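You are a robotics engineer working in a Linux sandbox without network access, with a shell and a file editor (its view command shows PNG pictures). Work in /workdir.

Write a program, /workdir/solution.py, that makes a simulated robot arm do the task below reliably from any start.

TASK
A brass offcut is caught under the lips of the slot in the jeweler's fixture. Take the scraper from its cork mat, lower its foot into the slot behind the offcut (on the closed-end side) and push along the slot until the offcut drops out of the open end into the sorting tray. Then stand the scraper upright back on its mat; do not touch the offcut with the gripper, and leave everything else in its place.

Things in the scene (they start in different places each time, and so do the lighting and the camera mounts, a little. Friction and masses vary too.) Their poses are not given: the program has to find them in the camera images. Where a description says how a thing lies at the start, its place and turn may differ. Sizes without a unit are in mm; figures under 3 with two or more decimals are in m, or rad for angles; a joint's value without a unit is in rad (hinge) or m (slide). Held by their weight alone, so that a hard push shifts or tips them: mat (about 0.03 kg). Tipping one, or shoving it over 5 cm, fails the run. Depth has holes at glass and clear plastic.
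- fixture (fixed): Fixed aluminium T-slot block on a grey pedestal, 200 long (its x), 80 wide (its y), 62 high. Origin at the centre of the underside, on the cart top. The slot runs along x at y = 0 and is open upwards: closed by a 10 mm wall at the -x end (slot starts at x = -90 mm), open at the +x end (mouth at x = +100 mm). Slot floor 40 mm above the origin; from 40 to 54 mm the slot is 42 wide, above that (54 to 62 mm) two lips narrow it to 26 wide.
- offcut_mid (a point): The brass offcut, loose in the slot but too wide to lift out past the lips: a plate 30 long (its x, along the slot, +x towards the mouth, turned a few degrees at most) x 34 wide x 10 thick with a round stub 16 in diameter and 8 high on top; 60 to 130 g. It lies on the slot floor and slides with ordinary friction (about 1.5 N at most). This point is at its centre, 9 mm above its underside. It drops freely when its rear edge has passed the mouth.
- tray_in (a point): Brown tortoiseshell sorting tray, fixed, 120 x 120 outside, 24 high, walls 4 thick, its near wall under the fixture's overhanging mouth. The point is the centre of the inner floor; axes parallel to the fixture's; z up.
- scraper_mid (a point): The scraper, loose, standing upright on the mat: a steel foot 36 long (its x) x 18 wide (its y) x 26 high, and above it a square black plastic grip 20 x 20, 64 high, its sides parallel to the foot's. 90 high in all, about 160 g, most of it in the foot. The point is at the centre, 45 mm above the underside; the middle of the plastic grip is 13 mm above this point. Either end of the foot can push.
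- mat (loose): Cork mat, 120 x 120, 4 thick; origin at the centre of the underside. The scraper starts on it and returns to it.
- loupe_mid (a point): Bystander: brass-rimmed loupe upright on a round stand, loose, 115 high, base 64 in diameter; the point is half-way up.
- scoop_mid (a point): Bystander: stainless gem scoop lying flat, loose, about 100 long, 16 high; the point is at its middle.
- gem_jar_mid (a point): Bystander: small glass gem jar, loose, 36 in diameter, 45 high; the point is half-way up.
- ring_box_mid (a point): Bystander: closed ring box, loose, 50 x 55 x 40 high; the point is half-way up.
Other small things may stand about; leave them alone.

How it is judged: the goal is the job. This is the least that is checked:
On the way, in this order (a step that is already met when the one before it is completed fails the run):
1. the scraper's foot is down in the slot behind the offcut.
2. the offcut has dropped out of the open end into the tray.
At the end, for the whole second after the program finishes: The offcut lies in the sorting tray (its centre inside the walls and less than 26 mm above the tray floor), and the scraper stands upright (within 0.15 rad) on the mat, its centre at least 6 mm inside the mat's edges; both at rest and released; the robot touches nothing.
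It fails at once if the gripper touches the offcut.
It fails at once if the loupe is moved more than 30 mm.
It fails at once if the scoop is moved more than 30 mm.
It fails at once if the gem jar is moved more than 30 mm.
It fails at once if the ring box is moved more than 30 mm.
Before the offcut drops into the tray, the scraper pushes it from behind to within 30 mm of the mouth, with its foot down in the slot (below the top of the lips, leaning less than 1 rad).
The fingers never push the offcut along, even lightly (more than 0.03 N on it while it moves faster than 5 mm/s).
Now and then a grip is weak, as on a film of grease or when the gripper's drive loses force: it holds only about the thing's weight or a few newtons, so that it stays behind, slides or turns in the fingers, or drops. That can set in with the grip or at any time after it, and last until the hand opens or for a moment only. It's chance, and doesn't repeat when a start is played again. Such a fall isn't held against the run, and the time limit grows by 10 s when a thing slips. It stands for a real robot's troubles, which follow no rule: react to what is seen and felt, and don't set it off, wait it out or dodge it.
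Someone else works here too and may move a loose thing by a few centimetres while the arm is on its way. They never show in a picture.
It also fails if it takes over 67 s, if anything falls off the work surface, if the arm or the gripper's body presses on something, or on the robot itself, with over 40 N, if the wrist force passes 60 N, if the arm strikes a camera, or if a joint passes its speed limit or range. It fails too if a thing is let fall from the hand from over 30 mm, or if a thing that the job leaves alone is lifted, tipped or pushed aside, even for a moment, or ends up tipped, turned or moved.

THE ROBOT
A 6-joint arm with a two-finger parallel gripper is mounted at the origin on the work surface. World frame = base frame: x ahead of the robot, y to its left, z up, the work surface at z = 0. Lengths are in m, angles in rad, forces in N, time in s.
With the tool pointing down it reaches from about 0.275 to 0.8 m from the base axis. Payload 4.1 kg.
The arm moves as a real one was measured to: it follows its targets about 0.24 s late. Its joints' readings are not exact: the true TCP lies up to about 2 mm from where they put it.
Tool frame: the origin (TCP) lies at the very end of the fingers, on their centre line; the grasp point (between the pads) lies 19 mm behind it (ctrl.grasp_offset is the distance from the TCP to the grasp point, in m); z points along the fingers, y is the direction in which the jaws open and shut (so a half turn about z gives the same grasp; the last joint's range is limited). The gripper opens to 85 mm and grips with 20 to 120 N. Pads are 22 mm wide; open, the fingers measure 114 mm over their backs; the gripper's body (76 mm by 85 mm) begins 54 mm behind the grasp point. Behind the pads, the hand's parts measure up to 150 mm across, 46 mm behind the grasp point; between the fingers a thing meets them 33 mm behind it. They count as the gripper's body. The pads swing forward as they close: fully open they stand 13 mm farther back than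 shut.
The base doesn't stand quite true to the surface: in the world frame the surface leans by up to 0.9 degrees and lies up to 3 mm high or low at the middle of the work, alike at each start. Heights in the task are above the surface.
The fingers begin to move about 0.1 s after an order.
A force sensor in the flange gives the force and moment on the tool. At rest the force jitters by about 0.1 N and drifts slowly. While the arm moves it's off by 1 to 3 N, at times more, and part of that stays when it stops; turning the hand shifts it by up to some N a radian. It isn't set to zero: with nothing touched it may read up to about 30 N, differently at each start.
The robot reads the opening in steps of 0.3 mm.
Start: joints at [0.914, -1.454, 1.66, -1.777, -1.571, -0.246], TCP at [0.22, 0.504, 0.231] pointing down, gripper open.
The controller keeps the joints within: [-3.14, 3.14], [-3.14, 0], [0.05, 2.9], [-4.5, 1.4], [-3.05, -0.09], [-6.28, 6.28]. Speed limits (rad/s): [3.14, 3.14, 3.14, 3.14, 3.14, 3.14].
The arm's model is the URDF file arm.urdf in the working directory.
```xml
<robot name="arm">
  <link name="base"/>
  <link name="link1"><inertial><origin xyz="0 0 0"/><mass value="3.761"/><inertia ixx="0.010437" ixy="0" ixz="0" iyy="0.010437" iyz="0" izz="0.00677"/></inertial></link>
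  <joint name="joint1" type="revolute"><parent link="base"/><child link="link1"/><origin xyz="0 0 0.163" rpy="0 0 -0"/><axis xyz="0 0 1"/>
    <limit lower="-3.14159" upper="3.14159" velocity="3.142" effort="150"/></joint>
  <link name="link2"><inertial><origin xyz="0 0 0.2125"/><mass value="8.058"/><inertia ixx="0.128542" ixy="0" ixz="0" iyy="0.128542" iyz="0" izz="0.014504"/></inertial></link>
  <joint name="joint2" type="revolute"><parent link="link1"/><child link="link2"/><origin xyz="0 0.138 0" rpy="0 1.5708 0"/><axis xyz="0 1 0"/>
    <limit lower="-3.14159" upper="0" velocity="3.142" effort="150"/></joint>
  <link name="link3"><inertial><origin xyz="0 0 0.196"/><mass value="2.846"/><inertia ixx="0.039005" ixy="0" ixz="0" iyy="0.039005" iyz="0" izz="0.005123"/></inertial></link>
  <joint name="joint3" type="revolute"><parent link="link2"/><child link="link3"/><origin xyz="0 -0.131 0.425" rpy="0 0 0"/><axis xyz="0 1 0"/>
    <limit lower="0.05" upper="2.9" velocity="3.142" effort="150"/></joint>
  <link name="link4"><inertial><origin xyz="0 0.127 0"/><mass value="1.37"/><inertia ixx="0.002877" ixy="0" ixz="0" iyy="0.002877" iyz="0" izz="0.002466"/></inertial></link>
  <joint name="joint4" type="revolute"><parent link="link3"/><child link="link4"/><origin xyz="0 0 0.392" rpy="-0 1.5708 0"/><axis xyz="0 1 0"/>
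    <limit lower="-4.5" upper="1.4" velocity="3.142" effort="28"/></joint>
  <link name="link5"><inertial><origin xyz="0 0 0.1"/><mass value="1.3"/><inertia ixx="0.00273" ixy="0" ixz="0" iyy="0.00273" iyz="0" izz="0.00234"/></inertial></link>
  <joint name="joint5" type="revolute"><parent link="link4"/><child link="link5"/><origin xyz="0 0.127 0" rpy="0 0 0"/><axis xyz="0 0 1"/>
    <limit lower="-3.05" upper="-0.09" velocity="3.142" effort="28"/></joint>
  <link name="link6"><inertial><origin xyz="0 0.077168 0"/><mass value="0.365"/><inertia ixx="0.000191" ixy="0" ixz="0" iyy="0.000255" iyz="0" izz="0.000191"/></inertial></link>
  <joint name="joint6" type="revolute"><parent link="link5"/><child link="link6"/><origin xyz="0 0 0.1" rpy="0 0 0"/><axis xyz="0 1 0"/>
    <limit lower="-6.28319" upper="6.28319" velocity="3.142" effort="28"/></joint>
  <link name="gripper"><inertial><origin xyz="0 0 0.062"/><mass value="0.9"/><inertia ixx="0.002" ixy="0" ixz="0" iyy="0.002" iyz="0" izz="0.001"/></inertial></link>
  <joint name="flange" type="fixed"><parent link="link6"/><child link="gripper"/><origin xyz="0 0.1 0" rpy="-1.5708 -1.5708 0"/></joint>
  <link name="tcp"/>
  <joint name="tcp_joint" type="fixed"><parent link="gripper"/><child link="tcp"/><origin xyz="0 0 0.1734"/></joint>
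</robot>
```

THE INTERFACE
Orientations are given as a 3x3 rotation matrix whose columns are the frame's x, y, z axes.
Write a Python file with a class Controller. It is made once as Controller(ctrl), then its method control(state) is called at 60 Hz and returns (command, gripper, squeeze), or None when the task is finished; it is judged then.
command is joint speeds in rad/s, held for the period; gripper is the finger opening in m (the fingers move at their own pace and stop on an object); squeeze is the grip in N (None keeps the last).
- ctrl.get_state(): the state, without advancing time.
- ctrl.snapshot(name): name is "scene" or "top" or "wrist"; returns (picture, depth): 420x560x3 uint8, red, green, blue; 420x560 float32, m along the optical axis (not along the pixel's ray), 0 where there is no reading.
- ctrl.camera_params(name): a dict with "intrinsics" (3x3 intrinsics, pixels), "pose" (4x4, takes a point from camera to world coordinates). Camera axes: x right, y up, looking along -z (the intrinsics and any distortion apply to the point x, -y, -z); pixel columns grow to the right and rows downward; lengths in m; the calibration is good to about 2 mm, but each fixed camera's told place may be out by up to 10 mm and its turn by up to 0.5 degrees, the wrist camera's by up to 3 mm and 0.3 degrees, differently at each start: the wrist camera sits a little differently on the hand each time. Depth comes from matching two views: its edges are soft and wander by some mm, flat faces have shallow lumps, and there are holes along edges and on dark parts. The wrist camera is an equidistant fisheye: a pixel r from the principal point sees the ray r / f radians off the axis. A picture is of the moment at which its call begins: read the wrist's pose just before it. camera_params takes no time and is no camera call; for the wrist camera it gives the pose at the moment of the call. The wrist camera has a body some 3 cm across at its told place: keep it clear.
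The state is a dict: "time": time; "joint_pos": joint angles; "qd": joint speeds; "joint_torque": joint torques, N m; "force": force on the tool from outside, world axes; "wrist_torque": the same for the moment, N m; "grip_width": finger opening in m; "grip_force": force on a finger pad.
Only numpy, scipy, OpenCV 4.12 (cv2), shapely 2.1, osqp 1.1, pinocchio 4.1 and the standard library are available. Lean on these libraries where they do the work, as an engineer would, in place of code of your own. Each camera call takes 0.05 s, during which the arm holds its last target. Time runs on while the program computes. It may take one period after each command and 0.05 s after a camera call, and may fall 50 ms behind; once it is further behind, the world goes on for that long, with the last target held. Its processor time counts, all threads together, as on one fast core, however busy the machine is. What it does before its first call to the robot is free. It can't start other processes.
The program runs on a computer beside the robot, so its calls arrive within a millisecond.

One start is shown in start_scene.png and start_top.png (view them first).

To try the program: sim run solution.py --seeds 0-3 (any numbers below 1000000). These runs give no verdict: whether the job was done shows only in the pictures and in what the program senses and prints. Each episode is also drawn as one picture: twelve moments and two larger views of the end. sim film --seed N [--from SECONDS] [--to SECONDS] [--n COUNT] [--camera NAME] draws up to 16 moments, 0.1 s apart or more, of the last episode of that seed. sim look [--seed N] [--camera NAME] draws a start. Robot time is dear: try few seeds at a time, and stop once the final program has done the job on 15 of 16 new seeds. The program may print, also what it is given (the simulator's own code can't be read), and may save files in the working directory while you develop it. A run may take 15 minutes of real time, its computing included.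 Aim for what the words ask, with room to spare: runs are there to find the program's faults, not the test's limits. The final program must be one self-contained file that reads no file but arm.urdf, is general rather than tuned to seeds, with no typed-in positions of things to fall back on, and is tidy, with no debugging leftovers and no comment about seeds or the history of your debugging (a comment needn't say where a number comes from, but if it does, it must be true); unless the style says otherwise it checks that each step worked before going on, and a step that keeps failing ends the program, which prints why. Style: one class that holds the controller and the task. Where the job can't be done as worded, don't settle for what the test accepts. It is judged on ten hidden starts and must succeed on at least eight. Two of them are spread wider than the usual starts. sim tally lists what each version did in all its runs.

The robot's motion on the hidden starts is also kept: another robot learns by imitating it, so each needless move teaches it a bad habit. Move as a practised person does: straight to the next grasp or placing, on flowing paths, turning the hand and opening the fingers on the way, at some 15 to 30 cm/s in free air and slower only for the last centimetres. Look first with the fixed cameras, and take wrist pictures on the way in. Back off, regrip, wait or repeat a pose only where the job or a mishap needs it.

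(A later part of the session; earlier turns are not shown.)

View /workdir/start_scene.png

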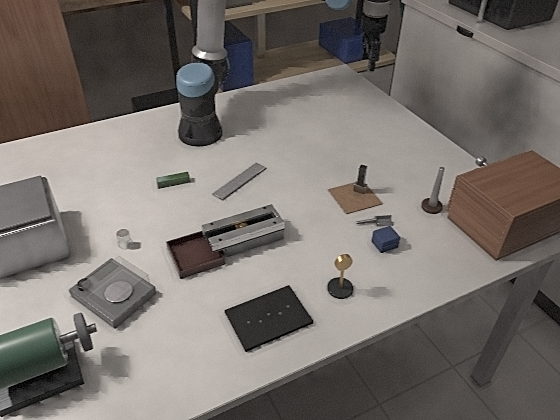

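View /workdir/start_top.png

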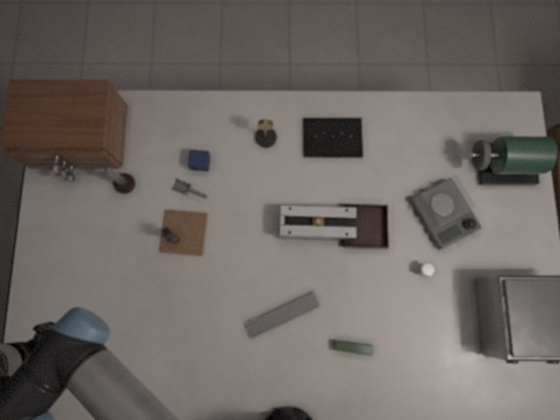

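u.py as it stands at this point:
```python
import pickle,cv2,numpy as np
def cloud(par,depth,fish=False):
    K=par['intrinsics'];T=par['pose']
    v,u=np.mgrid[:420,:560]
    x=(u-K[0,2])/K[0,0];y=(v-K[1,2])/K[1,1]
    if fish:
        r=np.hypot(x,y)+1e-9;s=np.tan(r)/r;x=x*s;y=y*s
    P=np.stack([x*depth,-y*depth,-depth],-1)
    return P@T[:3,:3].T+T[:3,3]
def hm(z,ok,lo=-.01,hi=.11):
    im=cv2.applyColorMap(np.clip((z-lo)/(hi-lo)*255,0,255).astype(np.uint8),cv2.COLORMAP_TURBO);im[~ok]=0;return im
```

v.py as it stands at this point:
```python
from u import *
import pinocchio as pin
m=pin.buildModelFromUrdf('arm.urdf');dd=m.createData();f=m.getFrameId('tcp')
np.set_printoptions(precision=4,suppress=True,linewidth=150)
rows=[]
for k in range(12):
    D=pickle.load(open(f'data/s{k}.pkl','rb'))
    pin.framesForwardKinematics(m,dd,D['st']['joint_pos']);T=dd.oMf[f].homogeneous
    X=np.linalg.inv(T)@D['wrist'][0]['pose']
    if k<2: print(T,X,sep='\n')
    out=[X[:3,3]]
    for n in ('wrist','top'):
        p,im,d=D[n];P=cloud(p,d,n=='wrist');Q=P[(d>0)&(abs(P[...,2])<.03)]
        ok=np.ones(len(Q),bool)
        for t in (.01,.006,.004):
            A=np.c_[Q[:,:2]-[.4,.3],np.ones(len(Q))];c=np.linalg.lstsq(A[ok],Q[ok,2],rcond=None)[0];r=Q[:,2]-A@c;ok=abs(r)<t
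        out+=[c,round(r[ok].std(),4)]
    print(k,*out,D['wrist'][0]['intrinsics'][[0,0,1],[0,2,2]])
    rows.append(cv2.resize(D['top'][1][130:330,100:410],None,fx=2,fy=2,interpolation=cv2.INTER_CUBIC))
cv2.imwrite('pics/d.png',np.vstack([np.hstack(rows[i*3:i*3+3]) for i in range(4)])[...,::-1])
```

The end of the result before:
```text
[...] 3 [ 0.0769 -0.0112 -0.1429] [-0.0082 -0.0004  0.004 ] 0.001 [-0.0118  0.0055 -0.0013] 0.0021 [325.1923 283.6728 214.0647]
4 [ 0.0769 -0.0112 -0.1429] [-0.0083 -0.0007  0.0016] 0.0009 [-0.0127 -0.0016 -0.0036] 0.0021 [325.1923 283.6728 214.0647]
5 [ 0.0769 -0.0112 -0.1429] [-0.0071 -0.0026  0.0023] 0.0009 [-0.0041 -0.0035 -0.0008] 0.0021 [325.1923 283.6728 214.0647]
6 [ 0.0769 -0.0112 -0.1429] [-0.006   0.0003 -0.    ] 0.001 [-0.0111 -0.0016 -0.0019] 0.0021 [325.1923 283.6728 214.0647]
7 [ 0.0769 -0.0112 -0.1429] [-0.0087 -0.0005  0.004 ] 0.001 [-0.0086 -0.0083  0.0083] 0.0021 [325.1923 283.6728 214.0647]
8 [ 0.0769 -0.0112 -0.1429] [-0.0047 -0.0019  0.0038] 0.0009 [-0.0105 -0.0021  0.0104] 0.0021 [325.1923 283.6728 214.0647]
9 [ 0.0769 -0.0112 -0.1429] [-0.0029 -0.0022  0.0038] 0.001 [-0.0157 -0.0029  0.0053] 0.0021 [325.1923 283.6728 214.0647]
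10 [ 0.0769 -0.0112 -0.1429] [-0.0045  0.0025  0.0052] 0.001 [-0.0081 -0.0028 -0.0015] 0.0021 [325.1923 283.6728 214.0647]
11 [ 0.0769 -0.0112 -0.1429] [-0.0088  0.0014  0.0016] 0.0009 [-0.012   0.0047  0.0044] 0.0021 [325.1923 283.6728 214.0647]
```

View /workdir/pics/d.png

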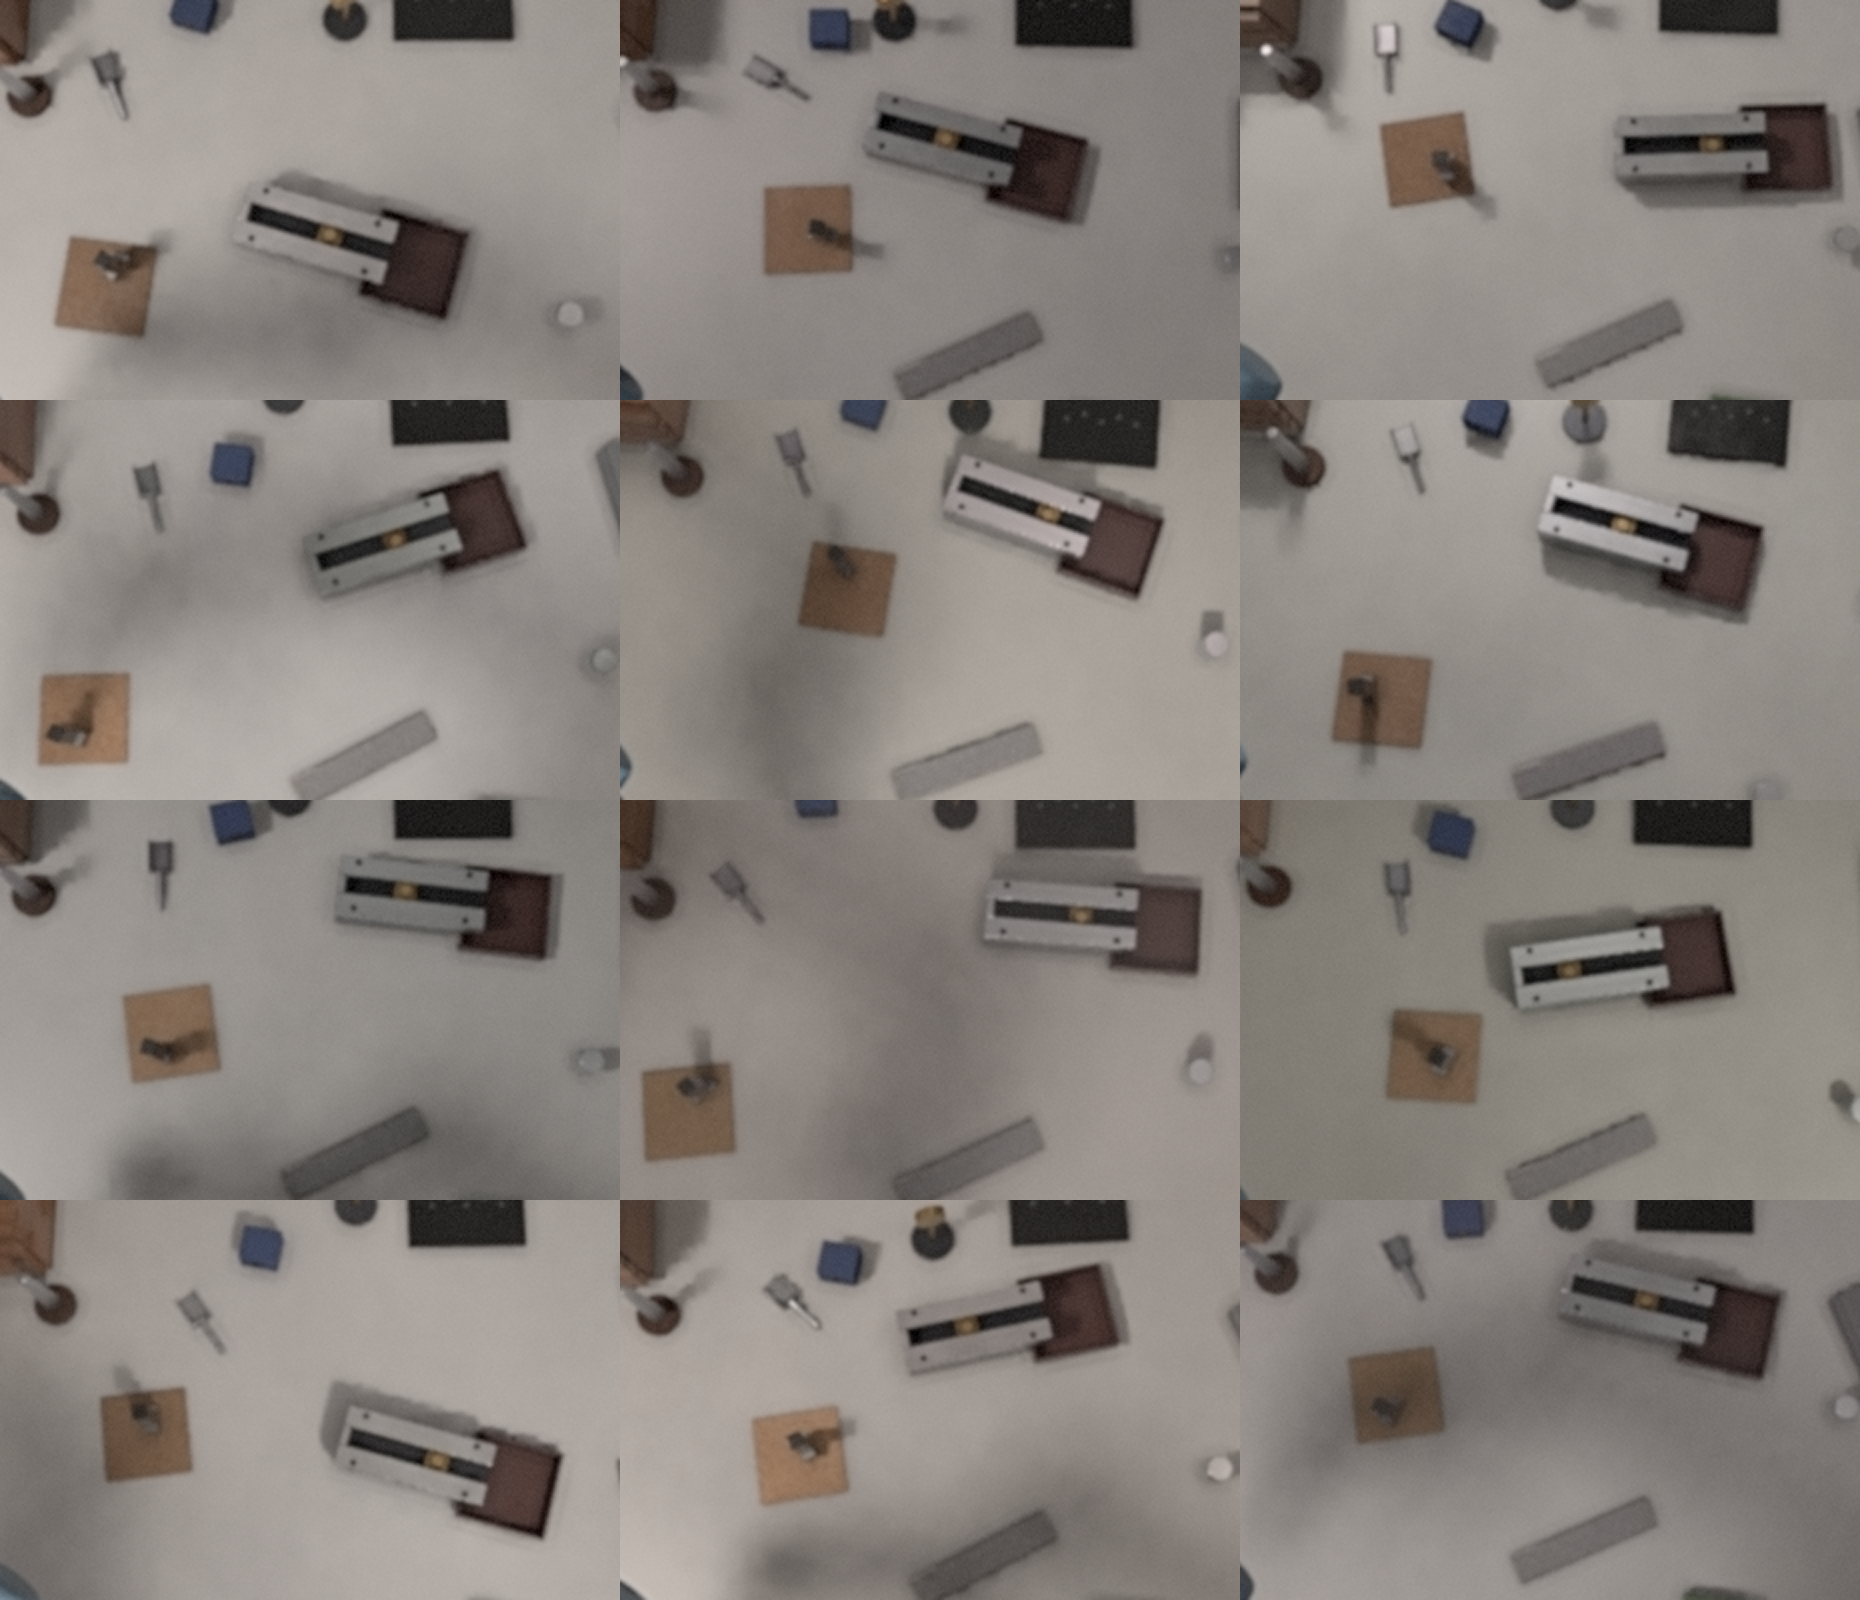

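```bash
cd /workdir; cat > ex.py <<'E'
import numpy as np, cv2, pickle, os, time, pinocchio as pin
DT=1/60
def cloud(par,depth,fish=False):
    K=par['intrinsics'];T=par['pose']
    v,u=np.mgrid[:420,:560]
    x=(u-K[0,2])/K[0,0];y=(v-K[1,2])/K[1,1]
    if fish:
        r=np.hypot(x,y)+1e-9;s=np.tan(r)/r;x=x*s;y=y*s
    P=np.stack([x*depth,-y*depth,-depth],-1)
    return P@T[:3,:3].T+T[:3,3]
def coarse(p,im,d):
    P=cloud(p,d);Q=P[::4,::4][(d[::4,::4]>0)&(abs(P[::4,::4,2])<.03)]
    ok=np.ones(len(Q),bool);A=np.c_[Q[:,:2],np.ones(len(Q))]
    for t in (.01,.006,.004):
        c=np.linalg.lstsq(A[ok],Q[ok,2],rcond=None)[0];ok=abs(Q[:,2]-A@c)<t
    h=P[...,2]-P[...,:2]@c[:2]-c[2]
    m=((d>0)&(h>.035)&(h<.08)).astype(np.uint8)
    m=cv2.morphologyEx(m,cv2.MORPH_CLOSE,np.ones((3,3)))
    n,l,s,_=cv2.connectedComponentsWithStats(m);best=[]
    for i in range(1,n):
        if s[i,4]<800: continue
        q=P[(l==i)&(d>0)][:,:2].astype(np.float32)
        (cx,cy),(a,b),t=cv2.minAreaRect(q);t=np.radians(t)
        if a<b:a,b,t=b,a,t+np.pi/2
        best.append((abs(a-.2)+abs(b-.08),cx,cy,t))
    e,cx,cy,t=min(best)
    if np.sin(t)>0:t+=np.pi
    f=im.astype(np.float32);w=np.median(f[(abs(h)<.005)&(d>0)][::10],0);f=f/w
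    m=((f[...,0]>1.25*f[...,2]*1.1)&(f[...,1]>1.12*f[...,2])&(abs(h)<.015)&(d>0)).astype(np.uint8)
    n,l,s,_=cv2.connectedComponentsWithStats(m);i=1+s[1:,4].argmax()
    (mx,my),ab,_=cv2.minAreaRect(P[l==i][:,:2].astype(np.float32))
    q=P[(d>0)&(h>.06)&(h<.11)&(np.hypot(P[...,0]-mx,P[...,1]-my)<.08)]
    return np.array([cx,cy,t]),np.array([mx,my]),np.median(q[:,:2],0),(e,ab,len(q))
class Controller:
    def __init__(s,c):
        s.c=c;s.m=pin.buildModelFromUrdf('arm.urdf');s.d=s.m.createData();s.f=s.m.getFrameId('tcp')
        s.g=s.run();s.q=None;s.w=.085;s.log=[];s.pics=[];s.mv=[]
    def ik(s,p,q):
        c,n=np.cos(p[3]),np.sin(p[3]);R=np.array([[c,n,0],[n,-c,0],[0,0,-1]]);q=q.copy()
        for _ in range(3):
            J=pin.computeFrameJacobian(s.m,s.d,q,s.f,pin.LOCAL_WORLD_ALIGNED);pin.framesForwardKinematics(s.m,s.d,q);T=s.d.oMf[s.f]
            q+=np.linalg.solve(J,np.r_[p[:3]-T.translation,pin.log3(R@T.rotation.T)])
        return q
    def control(s,st):
        s.st=st
        if s.q is None:
            s.q=st['joint_pos'].copy();pin.framesForwardKinematics(s.m,s.d,s.q);T=s.d.oMf[s.f]
            s.p=np.r_[T.translation,np.arctan2(T.rotation[1,0],T.rotation[0,0])]
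        try: next(s.g)
        except StopIteration:
            pickle.dump((s.log,s.pics),open(f'data/e{len([f for f in os.listdir("data") if f[0]=="e"])}.pkl','wb'));return None
        q=s.ik(s.p,s.q);v=(q-s.q)/DT;s.q=q;s.log.append((st,q,s.p.copy(),s.w))
        return v,s.w,40
    def snap(s,tag):
        st=s.c.get_state();p=s.c.camera_params('wrist');s.pics.append((tag,st,p)+tuple(s.c.snapshot('wrist')))
    def go(s,g,T,snaps=(),tag=''):
        a=s.p.copy();n=int(T*60)
        for i in range(1,n+1):
            u=i/n;s.p=a+(np.array(g)-a)*u**3*(10-15*u+6*u*u)
            if i in [int(x*n) for x in snaps]: s.snap(tag+str(i))
            yield
    def wait(s,T):
        for _ in range(int(T*60)):yield
    def run(s):
        F,M,S,_=coarse(s.c.camera_params('top'),*s.c.snapshot('top'));print(F,M,S,_)
        y=s.p[3]
        yield from s.go([*S,.15,y],1.6,(.4,.6,.8,1),'a')
        yield from s.wait(.6);s.snap('hover')
        yield from s.go([*S,.11,y],.6);yield from s.wait(.6);s.snap('low')
        d=np.array([np.cos(F[2]),np.sin(F[2])])
        yield from s.go([*(F[:2]-.05*d),.15,(F[2]+np.pi/2+np.pi)%(2*np.pi)-np.pi],1.8,(.6,.8,1),'b')
        s.w=.02
        yield from s.wait(.7);s.snap('fix')
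E
python3 - <<'E'
from ex import *
for k in range(12):
    print(k,*coarse(*pickle.load(open(f'data/s{k}.pkl','rb'))['top']))
E
sim run ex.py --seeds 0-3
```

```text
0 [0.47360039 0.06704918 4.39934065] [0.40605539 0.34219998] [0.43420982 0.32408289] (0.014627986848354327, (0.10884775966405869, 0.10892678797245026), 87)
1 [0.60208869 0.0569063  4.48975297] [0.48061505 0.24025056] [0.47550917 0.21919727] (0.02556080490350722, (0.11152768135070801, 0.11076486855745316), 32)
2 [ 0.56895995 -0.09032014  4.75908116] [0.54795218 0.26715466] [0.53040896 0.23116503] (0.011738197207450854, (0.10828835517168045, 0.10882126539945602), 55)
3 [ 0.58151227 -0.00640042  4.97322227] [0.36559215 0.40675449] [0.34406193 0.41202107] (0.01936607182025908, (0.11161525547504425, 0.11077184975147247), 65)
4 [ 0.65005201 -0.02350844  4.47171858] [0.51630247 0.20639214] [0.54712872 0.21358892] (0.01807636886835097, (0.11155187338590622, 0.1103547215461731), 66)
5 [0.61997467 0.01461418 4.51831591] [0.35023886 0.29889613] [0.36146202 0.31183847] (0.029480249881744372, (0.11129006743431091, 0.10965429991483688), 67)
6 [ 0.64799404 -0.06537062  4.6041946 ] [0.46784428 0.26403618] [0.44023637 0.27550672] (0.014378884136676776, (0.10894762724637985, 0.10801463574171066), 65)
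7 [ 0.63179797 -0.10528334  4.64755632] [0.36269927 0.38951859] [0.39235328 0.36692477] (0.01720617830753325, (0.10251022130250931, 0.10584620386362076), 72)
8 [0.55228871 0.01034769 4.91157905] [0.43466467 0.21512163] [0.42726961 0.19737845] (0.01637528210878371, (0.10666483640670776, 0.10728289932012558), 52)
9 [ 0.42806986 -0.04570395  4.45541311] [0.46192434 0.3237431 ] [0.4789395  0.31531701] (0.010349587798118579, (0.11052927374839783, 0.11141552031040192), 61)
10 [0.62829965 0.01927964 4.8865875 ] [0.46461484 0.26580396] [0.47237446 0.25489259] (0.02550108104944228, (0.10839713364839554, 0.1115366742014885), 51)
11 [ 0.62979048 -0.0446097   4.48645505] [0.49562597 0.28331923] [0.46674483 0.2840401 ] (0.012190358042716967, (0.10705632716417313, 0.10688740015029907), 58)
seed 0: ran (7.75 s)
  peaks (forces smoothed over 0.04 s; joint_speed as a share of its limit): {'wrist_N': 0.87, 'joint_speed': 0.3}
  printed:
    [0.47345838 0.06723196 4.46504776] [0.40653232 0.34257102] [0.43225175 0.32403253] (0.013242067098617541, (0.10789941251277924, 0.10942382365465164), 92)
seed 1: ran (7.75 s)
  peaks (forces smoothed over 0.04 s; joint_speed as a share of its limit): {'wrist_N': 1.21, 'joint_speed': 0.26}
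  printed:
    [ 0.58245236 -0.005546    4.95488734] [0.36527282 0.40527546] [0.34482536 0.41179406] (0.016364225447177874, (0.11038757860660553, 0.11156131327152252), 68)
seed 2: ran (7.75 s)
  peaks (forces smoothed over 0.04 s; joint_speed as a share of its limit): {'wrist_N': 1.17, 'joint_speed': 0.38}
  printed:
    [0.60209525 0.05487902 4.44257161] [0.48023549 0.24035338] [0.47078366 0.21648288] (0.02887186527252196, (0.11078614741563797, 0.11028238385915756), 38)
seed 3: ran (7.75 s)
  peaks (forces smoothed over 0.04 s; joint_speed as a share of its limit): {'wrist_N': 1.27, 'joint_speed': 0.26}
  printed:
    [ 0.57081008 -0.09351804  4.77925043] [0.54811227 0.26712495] [0.53265661 0.23107643] (0.013017536401748644, (0.10981079936027527, 0.11019785702228546), 61)
seed 0 drawn, picture: /workdir/pics/film_16_0.png
seed 1 drawn, picture: /workdir/pics/film_16_1.png
seed 2 drawn, picture: /workdir/pics/film_16_2.png
seed 3 drawn, picture: /workdir/pics/film_16_3.png
4 run
```

```bash
cd /workdir; ls data; cat > v.py <<'E'
from u import *
import glob
np.set_printoptions(precision=4,suppress=True,linewidth=150)
rows=[]
for f in sorted(glob.glob('data/e*.pkl')):
    log,pics=pickle.load(open(f,'rb'))
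    print([p[0] for p in pics])
    rows.append(np.hstack([pics[i][3][...,::-1] for i in (1,4,-1)]))
cv2.imwrite('pics/d.png',np.vstack(rows))
t=np.array([l[0]['time'] for l in log]);q=np.array([l[0]['joint_pos'] for l in log]);qc=np.array([l[1] for l in log]);F=np.array([l[0]['force'] for l in log])
for i in range(0,len(t),8):print(round(t[i],3),qc[i]-q[i],qc[i,0].round(4),F[i]-F[0],round(log[i][0]['grip_width'],4))
E
python3 v.py
```

View /workdir/pics/d.png

```text
e0.pkl
e1.pkl
e2.pkl
e3.pkl
s0.pkl
s1.pkl
s10.pkl
s11.pkl
s2.pkl
s3.pkl
s4.pkl
s5.pkl
s6.pkl
s7.pkl
s8.pkl
s9.pkl
['a38', 'a57', 'a76', 'a96', 'hover', 'low', 'b64', 'b86', 'b108', 'fix']
['a38', 'a57', 'a76', 'a96', 'hover', 'low', 'b64', 'b86', 'b108', 'fix']
['a38', 'a57', 'a76', 'a96', 'hover', 'low', 'b64', 'b86', 'b108', 'fix']
['a38', 'a57', 'a76', 'a96', 'hover', 'low', 'b64', 'b86', 'b108', 'fix']
0.0 [-0. -0.  0. -0.  0. -0.] 0.9139 [0. 0. 0.] 0.0854
0.183 [-0.0049 -0.0025  0.0043 -0.0018  0.     -0.0049] 0.9089 [-0.1685 -0.2167  0.2562] 0.0852
0.317 [-0.0273 -0.013   0.0227 -0.0097 -0.     -0.0272] 0.8843 [-0.1237  0.3232 -0.3775] 0.0849
0.45 [-0.0674 -0.0291  0.052  -0.0228 -0.0001 -0.0671] 0.8313 [-0.3758  0.7793 -0.0066] 0.0849
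0.583 [-0.1174 -0.0423  0.0798 -0.0373 -0.0001 -0.1169] 0.7483 [0.0925 0.8759 0.29  ] 0.0849
0.767 [-0.1394 -0.0354  0.0768 -0.0413  0.     -0.139 ] 0.6404 [ 0.6163 -1.6176 -0.8539] 0.0849
0.9 [-0.187  -0.0256  0.0791 -0.0533 -0.0001 -0.1866] 0.5198 [-0.8235  0.1093  0.3655] 0.0849
1.033 [-0.2079 -0.003   0.0622 -0.0589 -0.0001 -0.2074] 0.4025 [ 0.1429 -0.0389  0.7548] 0.0849
1.217 [-0.1697  0.0219  0.027  -0.0489  0.     -0.17  ] 0.3034 [-0.8    -0.5069  0.2256] 0.0849
1.35 [-0.1512  0.0367  0.0073 -0.044   0.     -0.1512] 0.2316 [-0.6976 -0.3845 -0.8897] 0.0849
1.533 [-0.0875  0.0302 -0.0048 -0.0257  0.0001 -0.0881] 0.189 [ 0.8902 -0.5765 -1.4329] 0.0849
1.667 [-0.0555  0.0225 -0.0065 -0.0162  0.0001 -0.056 ] 0.1717 [-0.6977 -0.7166 -0.5725] 0.0849
1.85 [-0.0178  0.0078 -0.0026 -0.0053  0.0001 -0.0183] 0.1694 [ 0.5242 -0.6221 -0.8849] 0.0849
1.983 [-0.0064  0.0028 -0.001  -0.0019  0.     -0.0067] 0.1694 [0.283  0.1172 0.0527] 0.0849
2.117 [-0.0022  0.0009 -0.0003 -0.0007  0.     -0.0023] 0.1694 [-0.0621 -0.3156 -0.3548] 0.0849
2.25 [-0.0007  0.0003 -0.0001 -0.0002  0.     -0.0008] 0.1694 [-0.6886 -0.4542  0.0586] 0.0849
2.383 [-0.0002  0.0001 -0.     -0.0001  0.     -0.0003] 0.1694 [-0.4436 -0.1198  0.0733] 0.0849
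2.567 [-0.      0.0009  0.0014 -0.0023 -0.     -0.    ] 0.1694 [-0.1142 -0.6148  0.2414] 0.0849
2.7 [-0.      0.0103  0.0156 -0.0257  0.     -0.    ] 0.1694 [-0.4737 -0.6074  1.0854] 0.0849
2.833 [-0.      0.0241  0.0333 -0.0569  0.      0.    ] 0.1694 [-0.6774  0.1246  0.1617] 0.0849
2.967 [-0.      0.0268  0.0341 -0.0606  0.      0.    ] 0.1694 [-0.0437 -0.7002  0.3953] 0.0849
3.1 [ 0.      0.0153  0.0188 -0.0343 -0.      0.    ] 0.1694 [ 0.2441 -0.2544 -0.5812] 0.0849
3.233 [ 0.      0.006   0.0074 -0.0138 -0.      0.    ] 0.1694 [ 0.1045 -1.1875  0.0301] 0.0849
3.367 [ 0.      0.0021  0.0027 -0.005  -0.      0.    ] 0.1694 [ 0.7286 -0.2313  0.3415] 0.0849
3.5 [ 0.      0.0007  0.0009 -0.0017 -0.      0.    ] 0.1694 [ 0.6555 -0.7489  0.5024] 0.0849
3.633 [ 0.      0.0002  0.0003 -0.0006  0.      0.    ] 0.1694 [ 0.755  -0.4407  0.6463] 0.0849
3.817 [-0.0002  0.0002 -0.0002  0.     -0.      0.0011] 0.1692 [ 0.4131 -0.7863  0.7923] 0.0849
3.95 [-0.0038  0.002  -0.0039  0.002  -0.      0.0161] 0.1655 [ 0.5232 -0.5067  1.0307] 0.0849
4.083 [-0.0126  0.0067 -0.0134  0.0067 -0.      0.0541] 0.155 [ 0.5869 -0.8381  0.4603] 0.0849
4.217 [-0.025   0.014  -0.0278  0.0138 -0.      0.1098] 0.1366 [-0.2473  0.4678 -0.0873] 0.0849
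4.35 [-0.0378  0.023  -0.045   0.022  -0.      0.1723] 0.1114 [-0.5335  0.0679 -0.3317] 0.0849
4.483 [-0.0481  0.0324 -0.0626  0.03   -0.      0.2305] 0.0818 [-1.2846 -0.0163  0.1294] 0.0849
4.617 [-0.054   0.0411 -0.0779  0.0367 -0.      0.2747] 0.051 [-0.3311 -1.207   0.7599] 0.0849
4.75 [-0.0548  0.0473 -0.0884  0.0411 -0.      0.2979] 0.0216 [-0.9854 -0.8592 -0.4234] 0.0849
4.933 [-0.0418  0.0414 -0.0767  0.0354  0.      0.2462] -0.0039 [-1.8846 -1.4825 -0.2935] 0.0849
5.067 [-0.0396  0.0434 -0.08    0.0366 -0.      0.2463] -0.0242 [-2.0502 -1.5833 -0.58  ] 0.0849
5.2 [-0.0324  0.0386 -0.0709  0.0324  0.      0.2116] -0.0384 [-2.169  -1.4394 -1.0814] 0.0849
5.383 [-0.0182  0.0234 -0.0431  0.0197  0.      0.1254] -0.0467 [-2.6284 -1.2689 -1.1575] 0.0849
5.517 [-0.0113  0.0151 -0.0277  0.0127  0.      0.0795] -0.0501 [-3.2859 -1.2865  0.3455] 0.0849
5.7 [-0.0035  0.0048 -0.009   0.0042  0.      0.0258] -0.0505 [-2.109  -1.6724  0.6568] 0.0849
5.833 [-0.0012  0.0017 -0.0032  0.0015  0.      0.0095] -0.0505 [-2.7471 -1.5078  0.6085] 0.0815
5.967 [-0.0004  0.0006 -0.0011  0.0006 -0.      0.0033] -0.0505 [-3.1494 -1.2255  0.2939] 0.0635
6.1 [-0.0001  0.0002 -0.0004  0.0002 -0.      0.0011] -0.0505 [-2.8457 -0.8045  0.1802] 0.0434
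6.233 [-0.      0.0001 -0.0001  0.0001 -0.      0.0004] -0.0505 [-2.7108 -1.1043  0.0313] 0.0223
6.367 [ 0.      0.     -0.      0.     -0.      0.0001] -0.0505 [-2.6257 -1.0748  0.2607] 0.02
```

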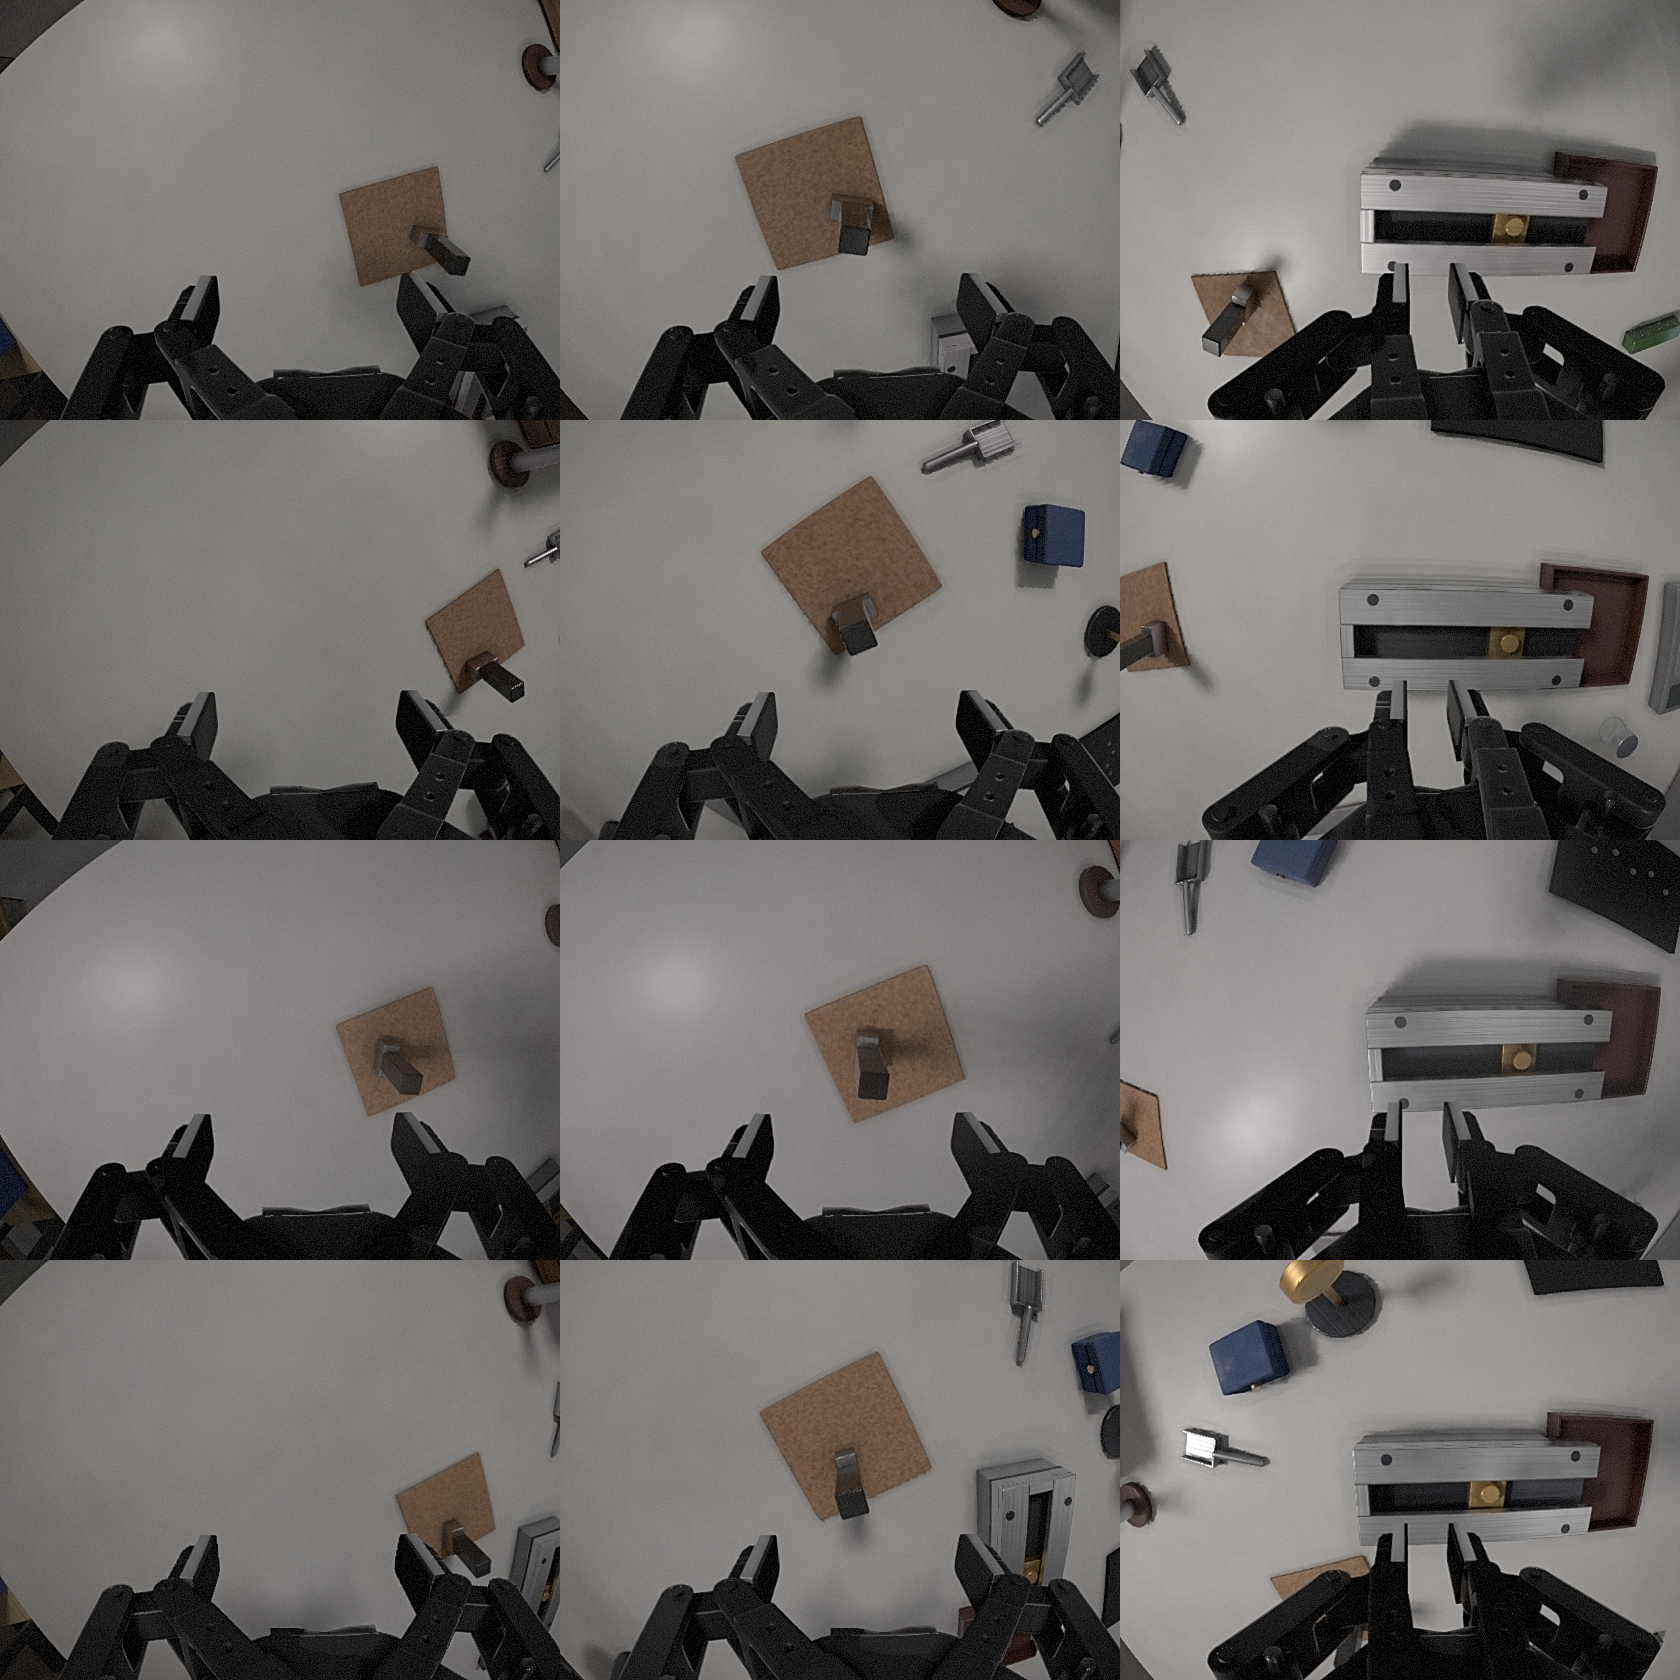

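```bash
cd /workdir; cat > v.py <<'E'
from u import *
import glob
np.set_printoptions(precision=4,suppress=True,linewidth=150)
rows=[]
for f in sorted(glob.glob('data/e*.pkl')):
    log,pics=pickle.load(open(f,'rb'));r=[]
    for i in (1,4,5):
        _,st,p,im,d=pics[i];P=cloud(p,d,True)
        top=(d>.13)&(P[...,2]>.07)&(P[...,2]<.105)&(np.hypot(*(P[...,:2]-log[200][2][:2]).transpose(2,0,1))<.04)
        v,u=np.argwhere(top).mean(0).astype(int);v-=15
        s=np.s_[v-50:v+50,u-50:u+50]
        r+=[cv2.resize(np.clip(im[s][...,::-1]*1.6,0,255).astype(np.uint8),None,fx=3,fy=3,interpolation=0),cv2.resize(hm(P[...,2],d>0)[s],None,fx=3,fy=3,interpolation=0)]
    rows.append(np.hstack(r))
cv2.imwrite('pics/d.png',np.vstack(rows))
rows=[]
for f in sorted(glob.glob('data/e*.pkl')):
    log,pics=pickle.load(open(f,'rb'));r=[]
    _,st,p,im,d=pics[-1];P=cloud(p,d,True);s=np.s_[140:300,200:560]
    rows.append(cv2.resize(np.hstack([im[s][...,::-1],hm(P[...,2],d>0,0,.08)[s]]),None,fx=2.4,fy=2.4,interpolation=0))
cv2.imwrite('pics/d2.png',np.vstack(rows))
# lag fit
from scipy.optimize import least_squares
t=np.array([l[0]['time'] for l in log]);q=np.array([l[0]['joint_pos'] for l in log]);qc=np.array([l[1] for l in log])
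tt=np.arange(0,t[-1],.002)
from scipy.signal import lfilter
def model(x,j):
    tn=np.r_[t[1:],t[-1]+1/60]
    c=np.interp(tt-x[0],tn-(tn-t>.03)*0 ,qc[:,j])-qc[0,j]
    for tau in x[1:]:
        a=np.exp(-.002/tau);c=lfilter([1-a],[1,-a],c)
    return np.interp(t,tt,c)+qc[0,j]-q[:,j]
for j in (0,2,5):
    r=least_squares(model,[.08,.12,.03],args=(j,),bounds=(0.001,1));print(r.x,abs(r.fun).max())
E
python3 v.py
```

View /workdir/pics/d.png

View /workdir/pics/d2.png

```text
[0.0415 0.1153 0.0785] 0.000662530576893805
[0.0416 0.1223 0.071 ] 0.00043094698768997297
[0.0367 0.1209 0.0774] 0.0010367874180854941
```

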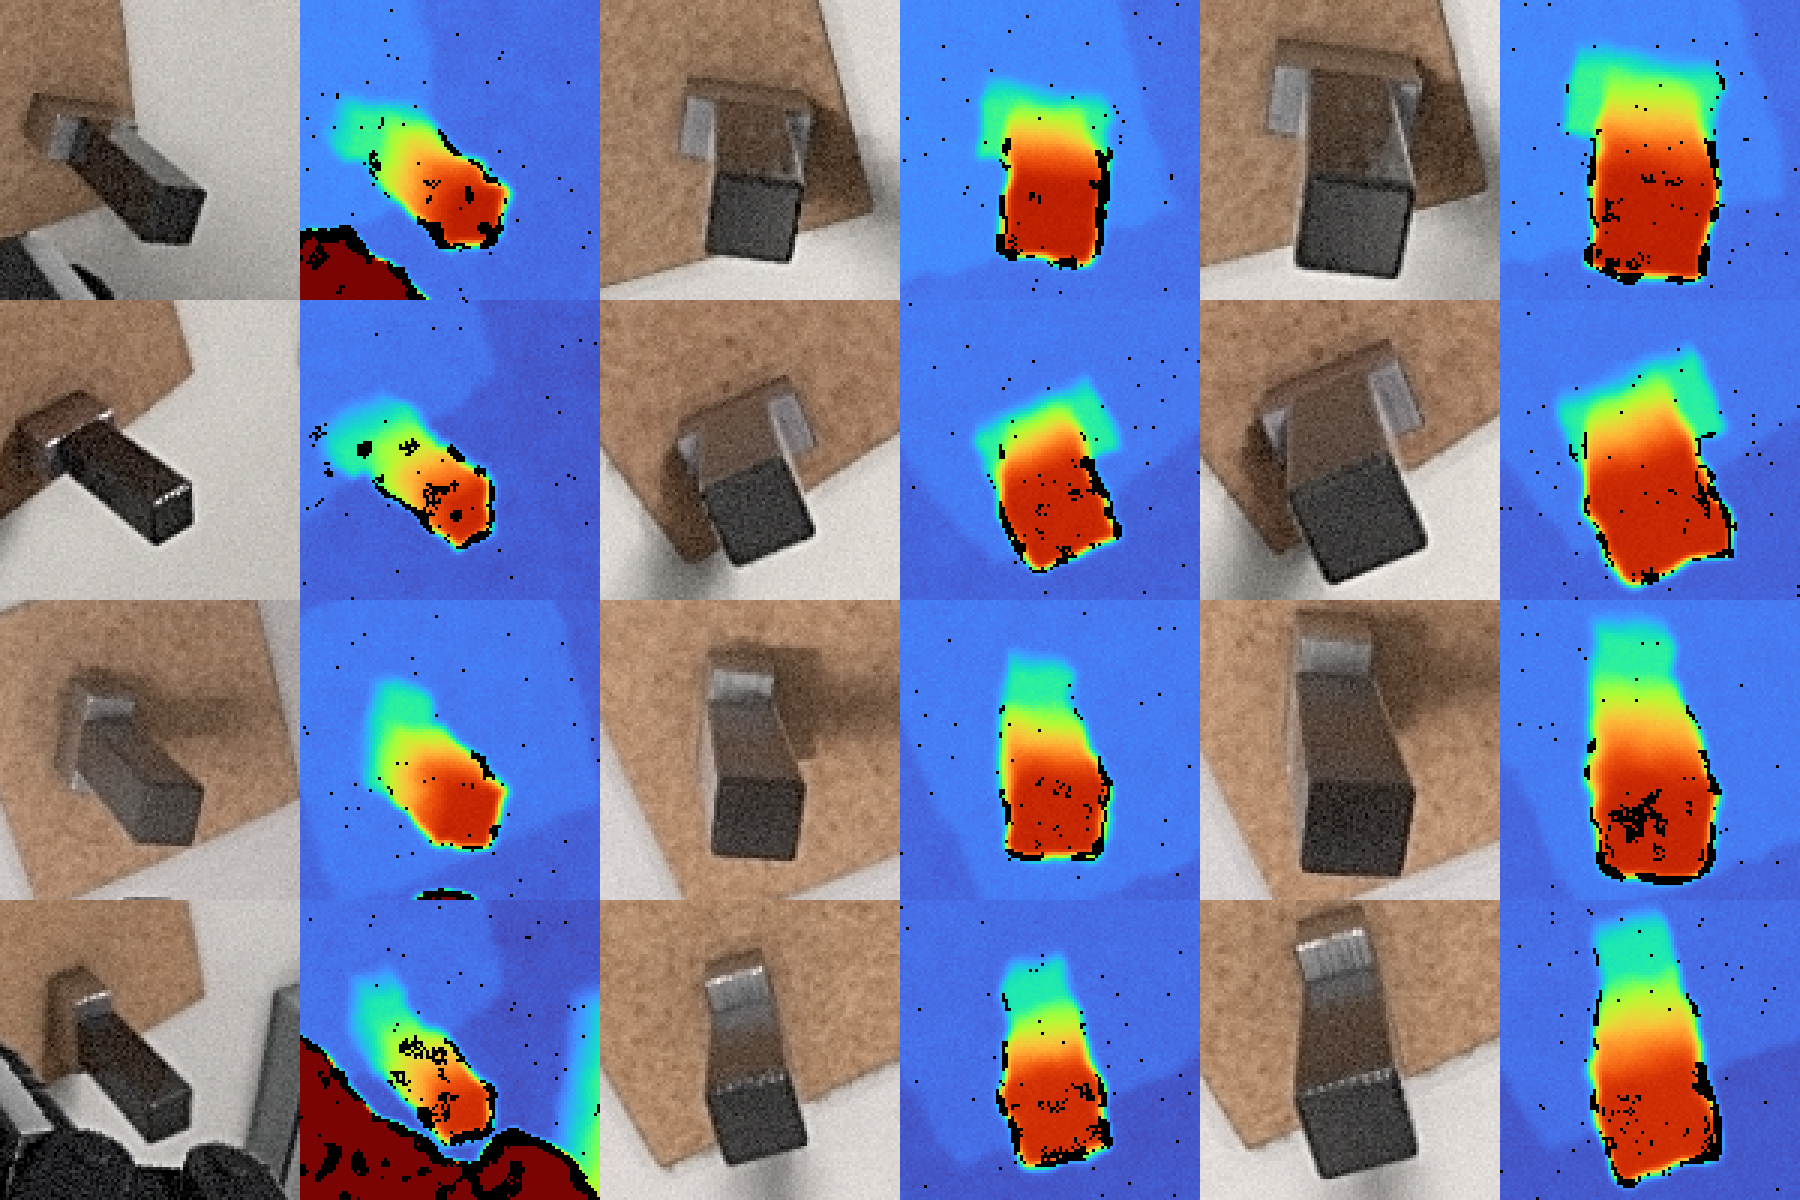

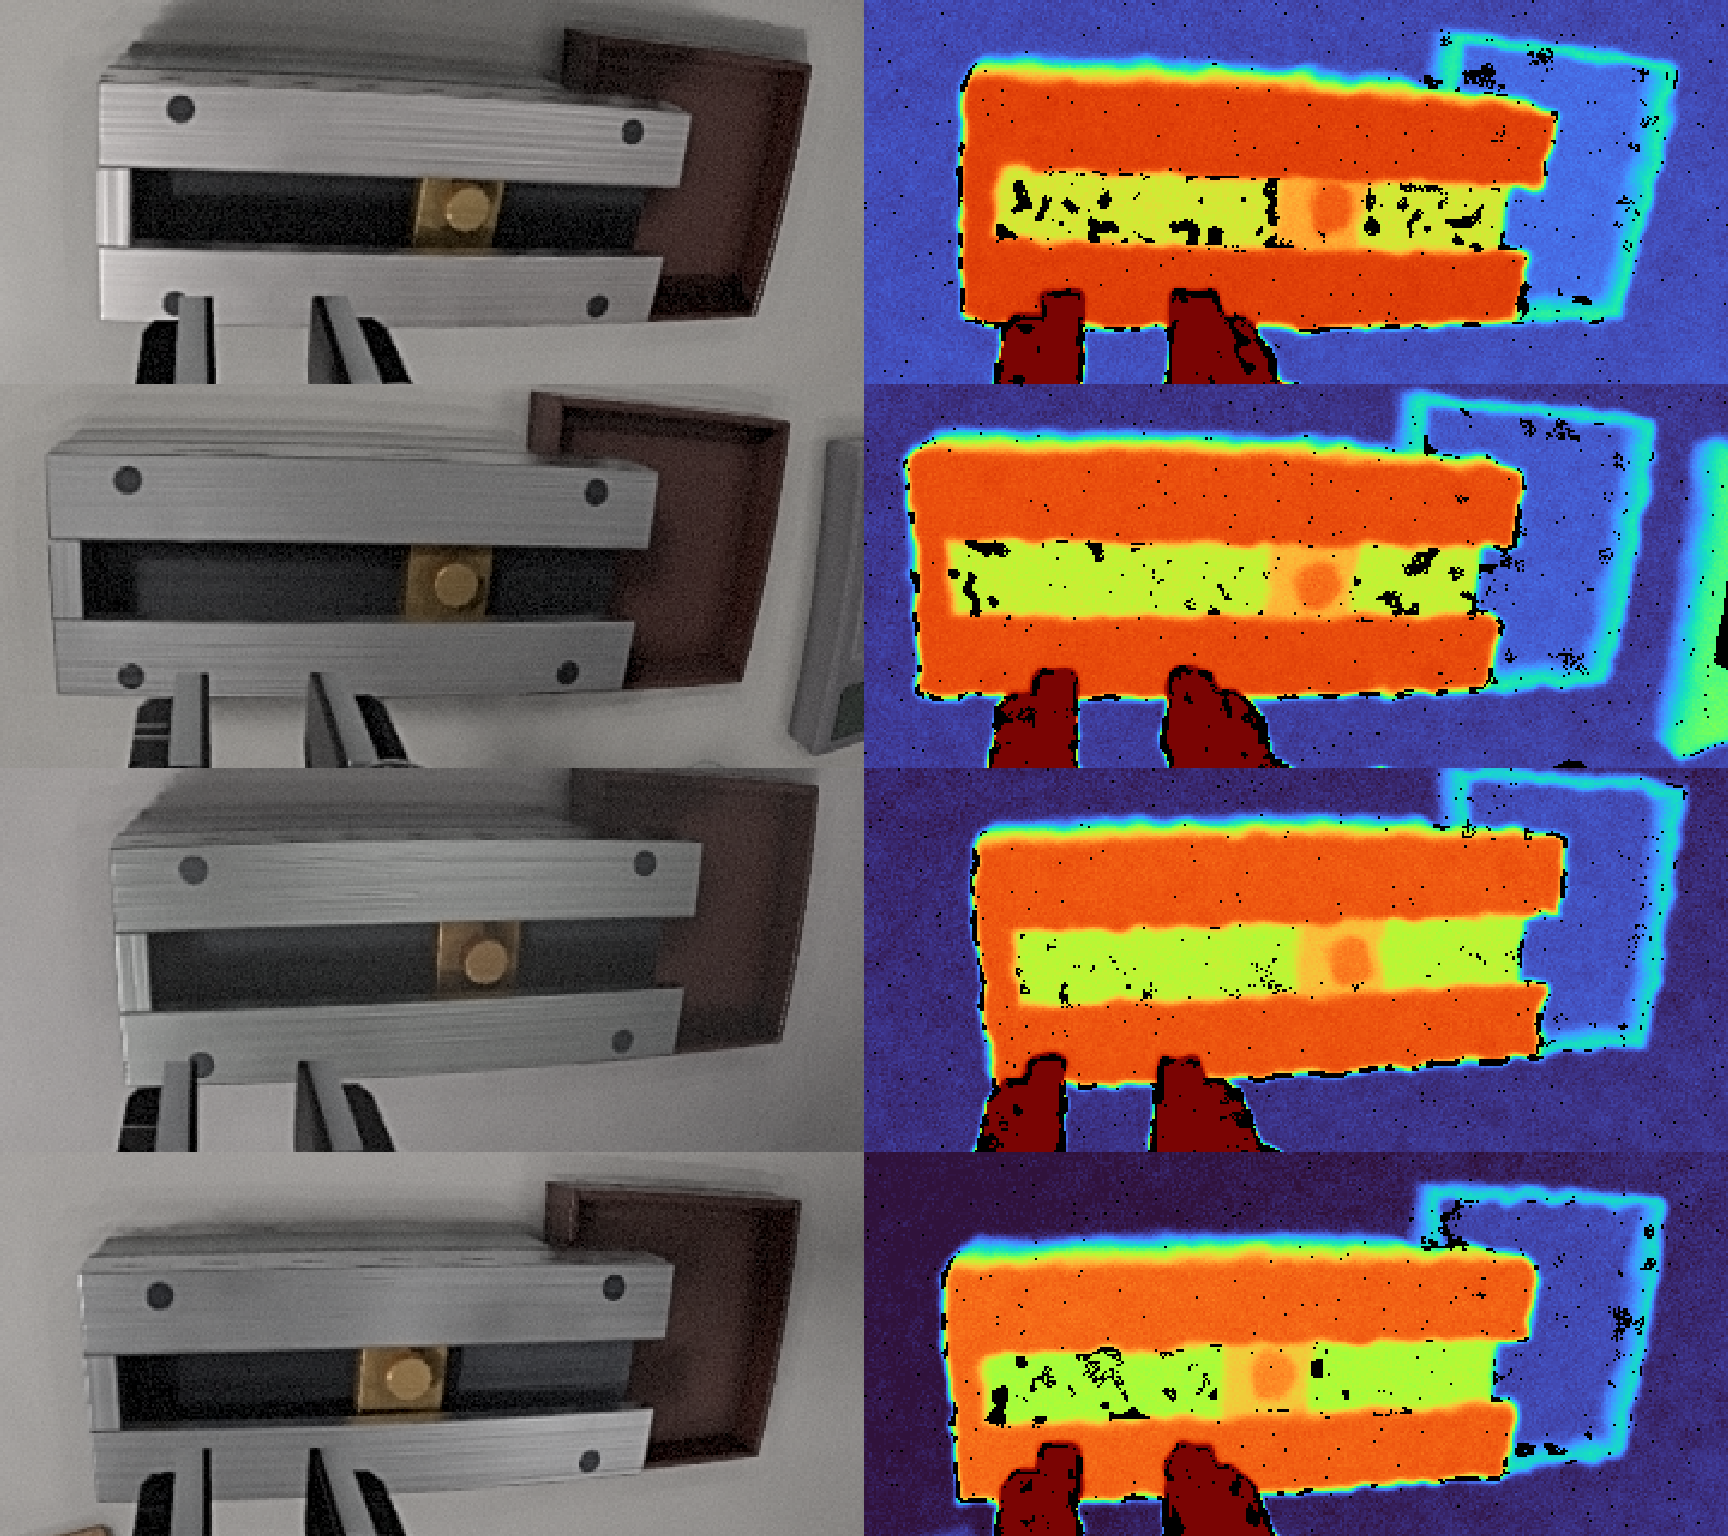

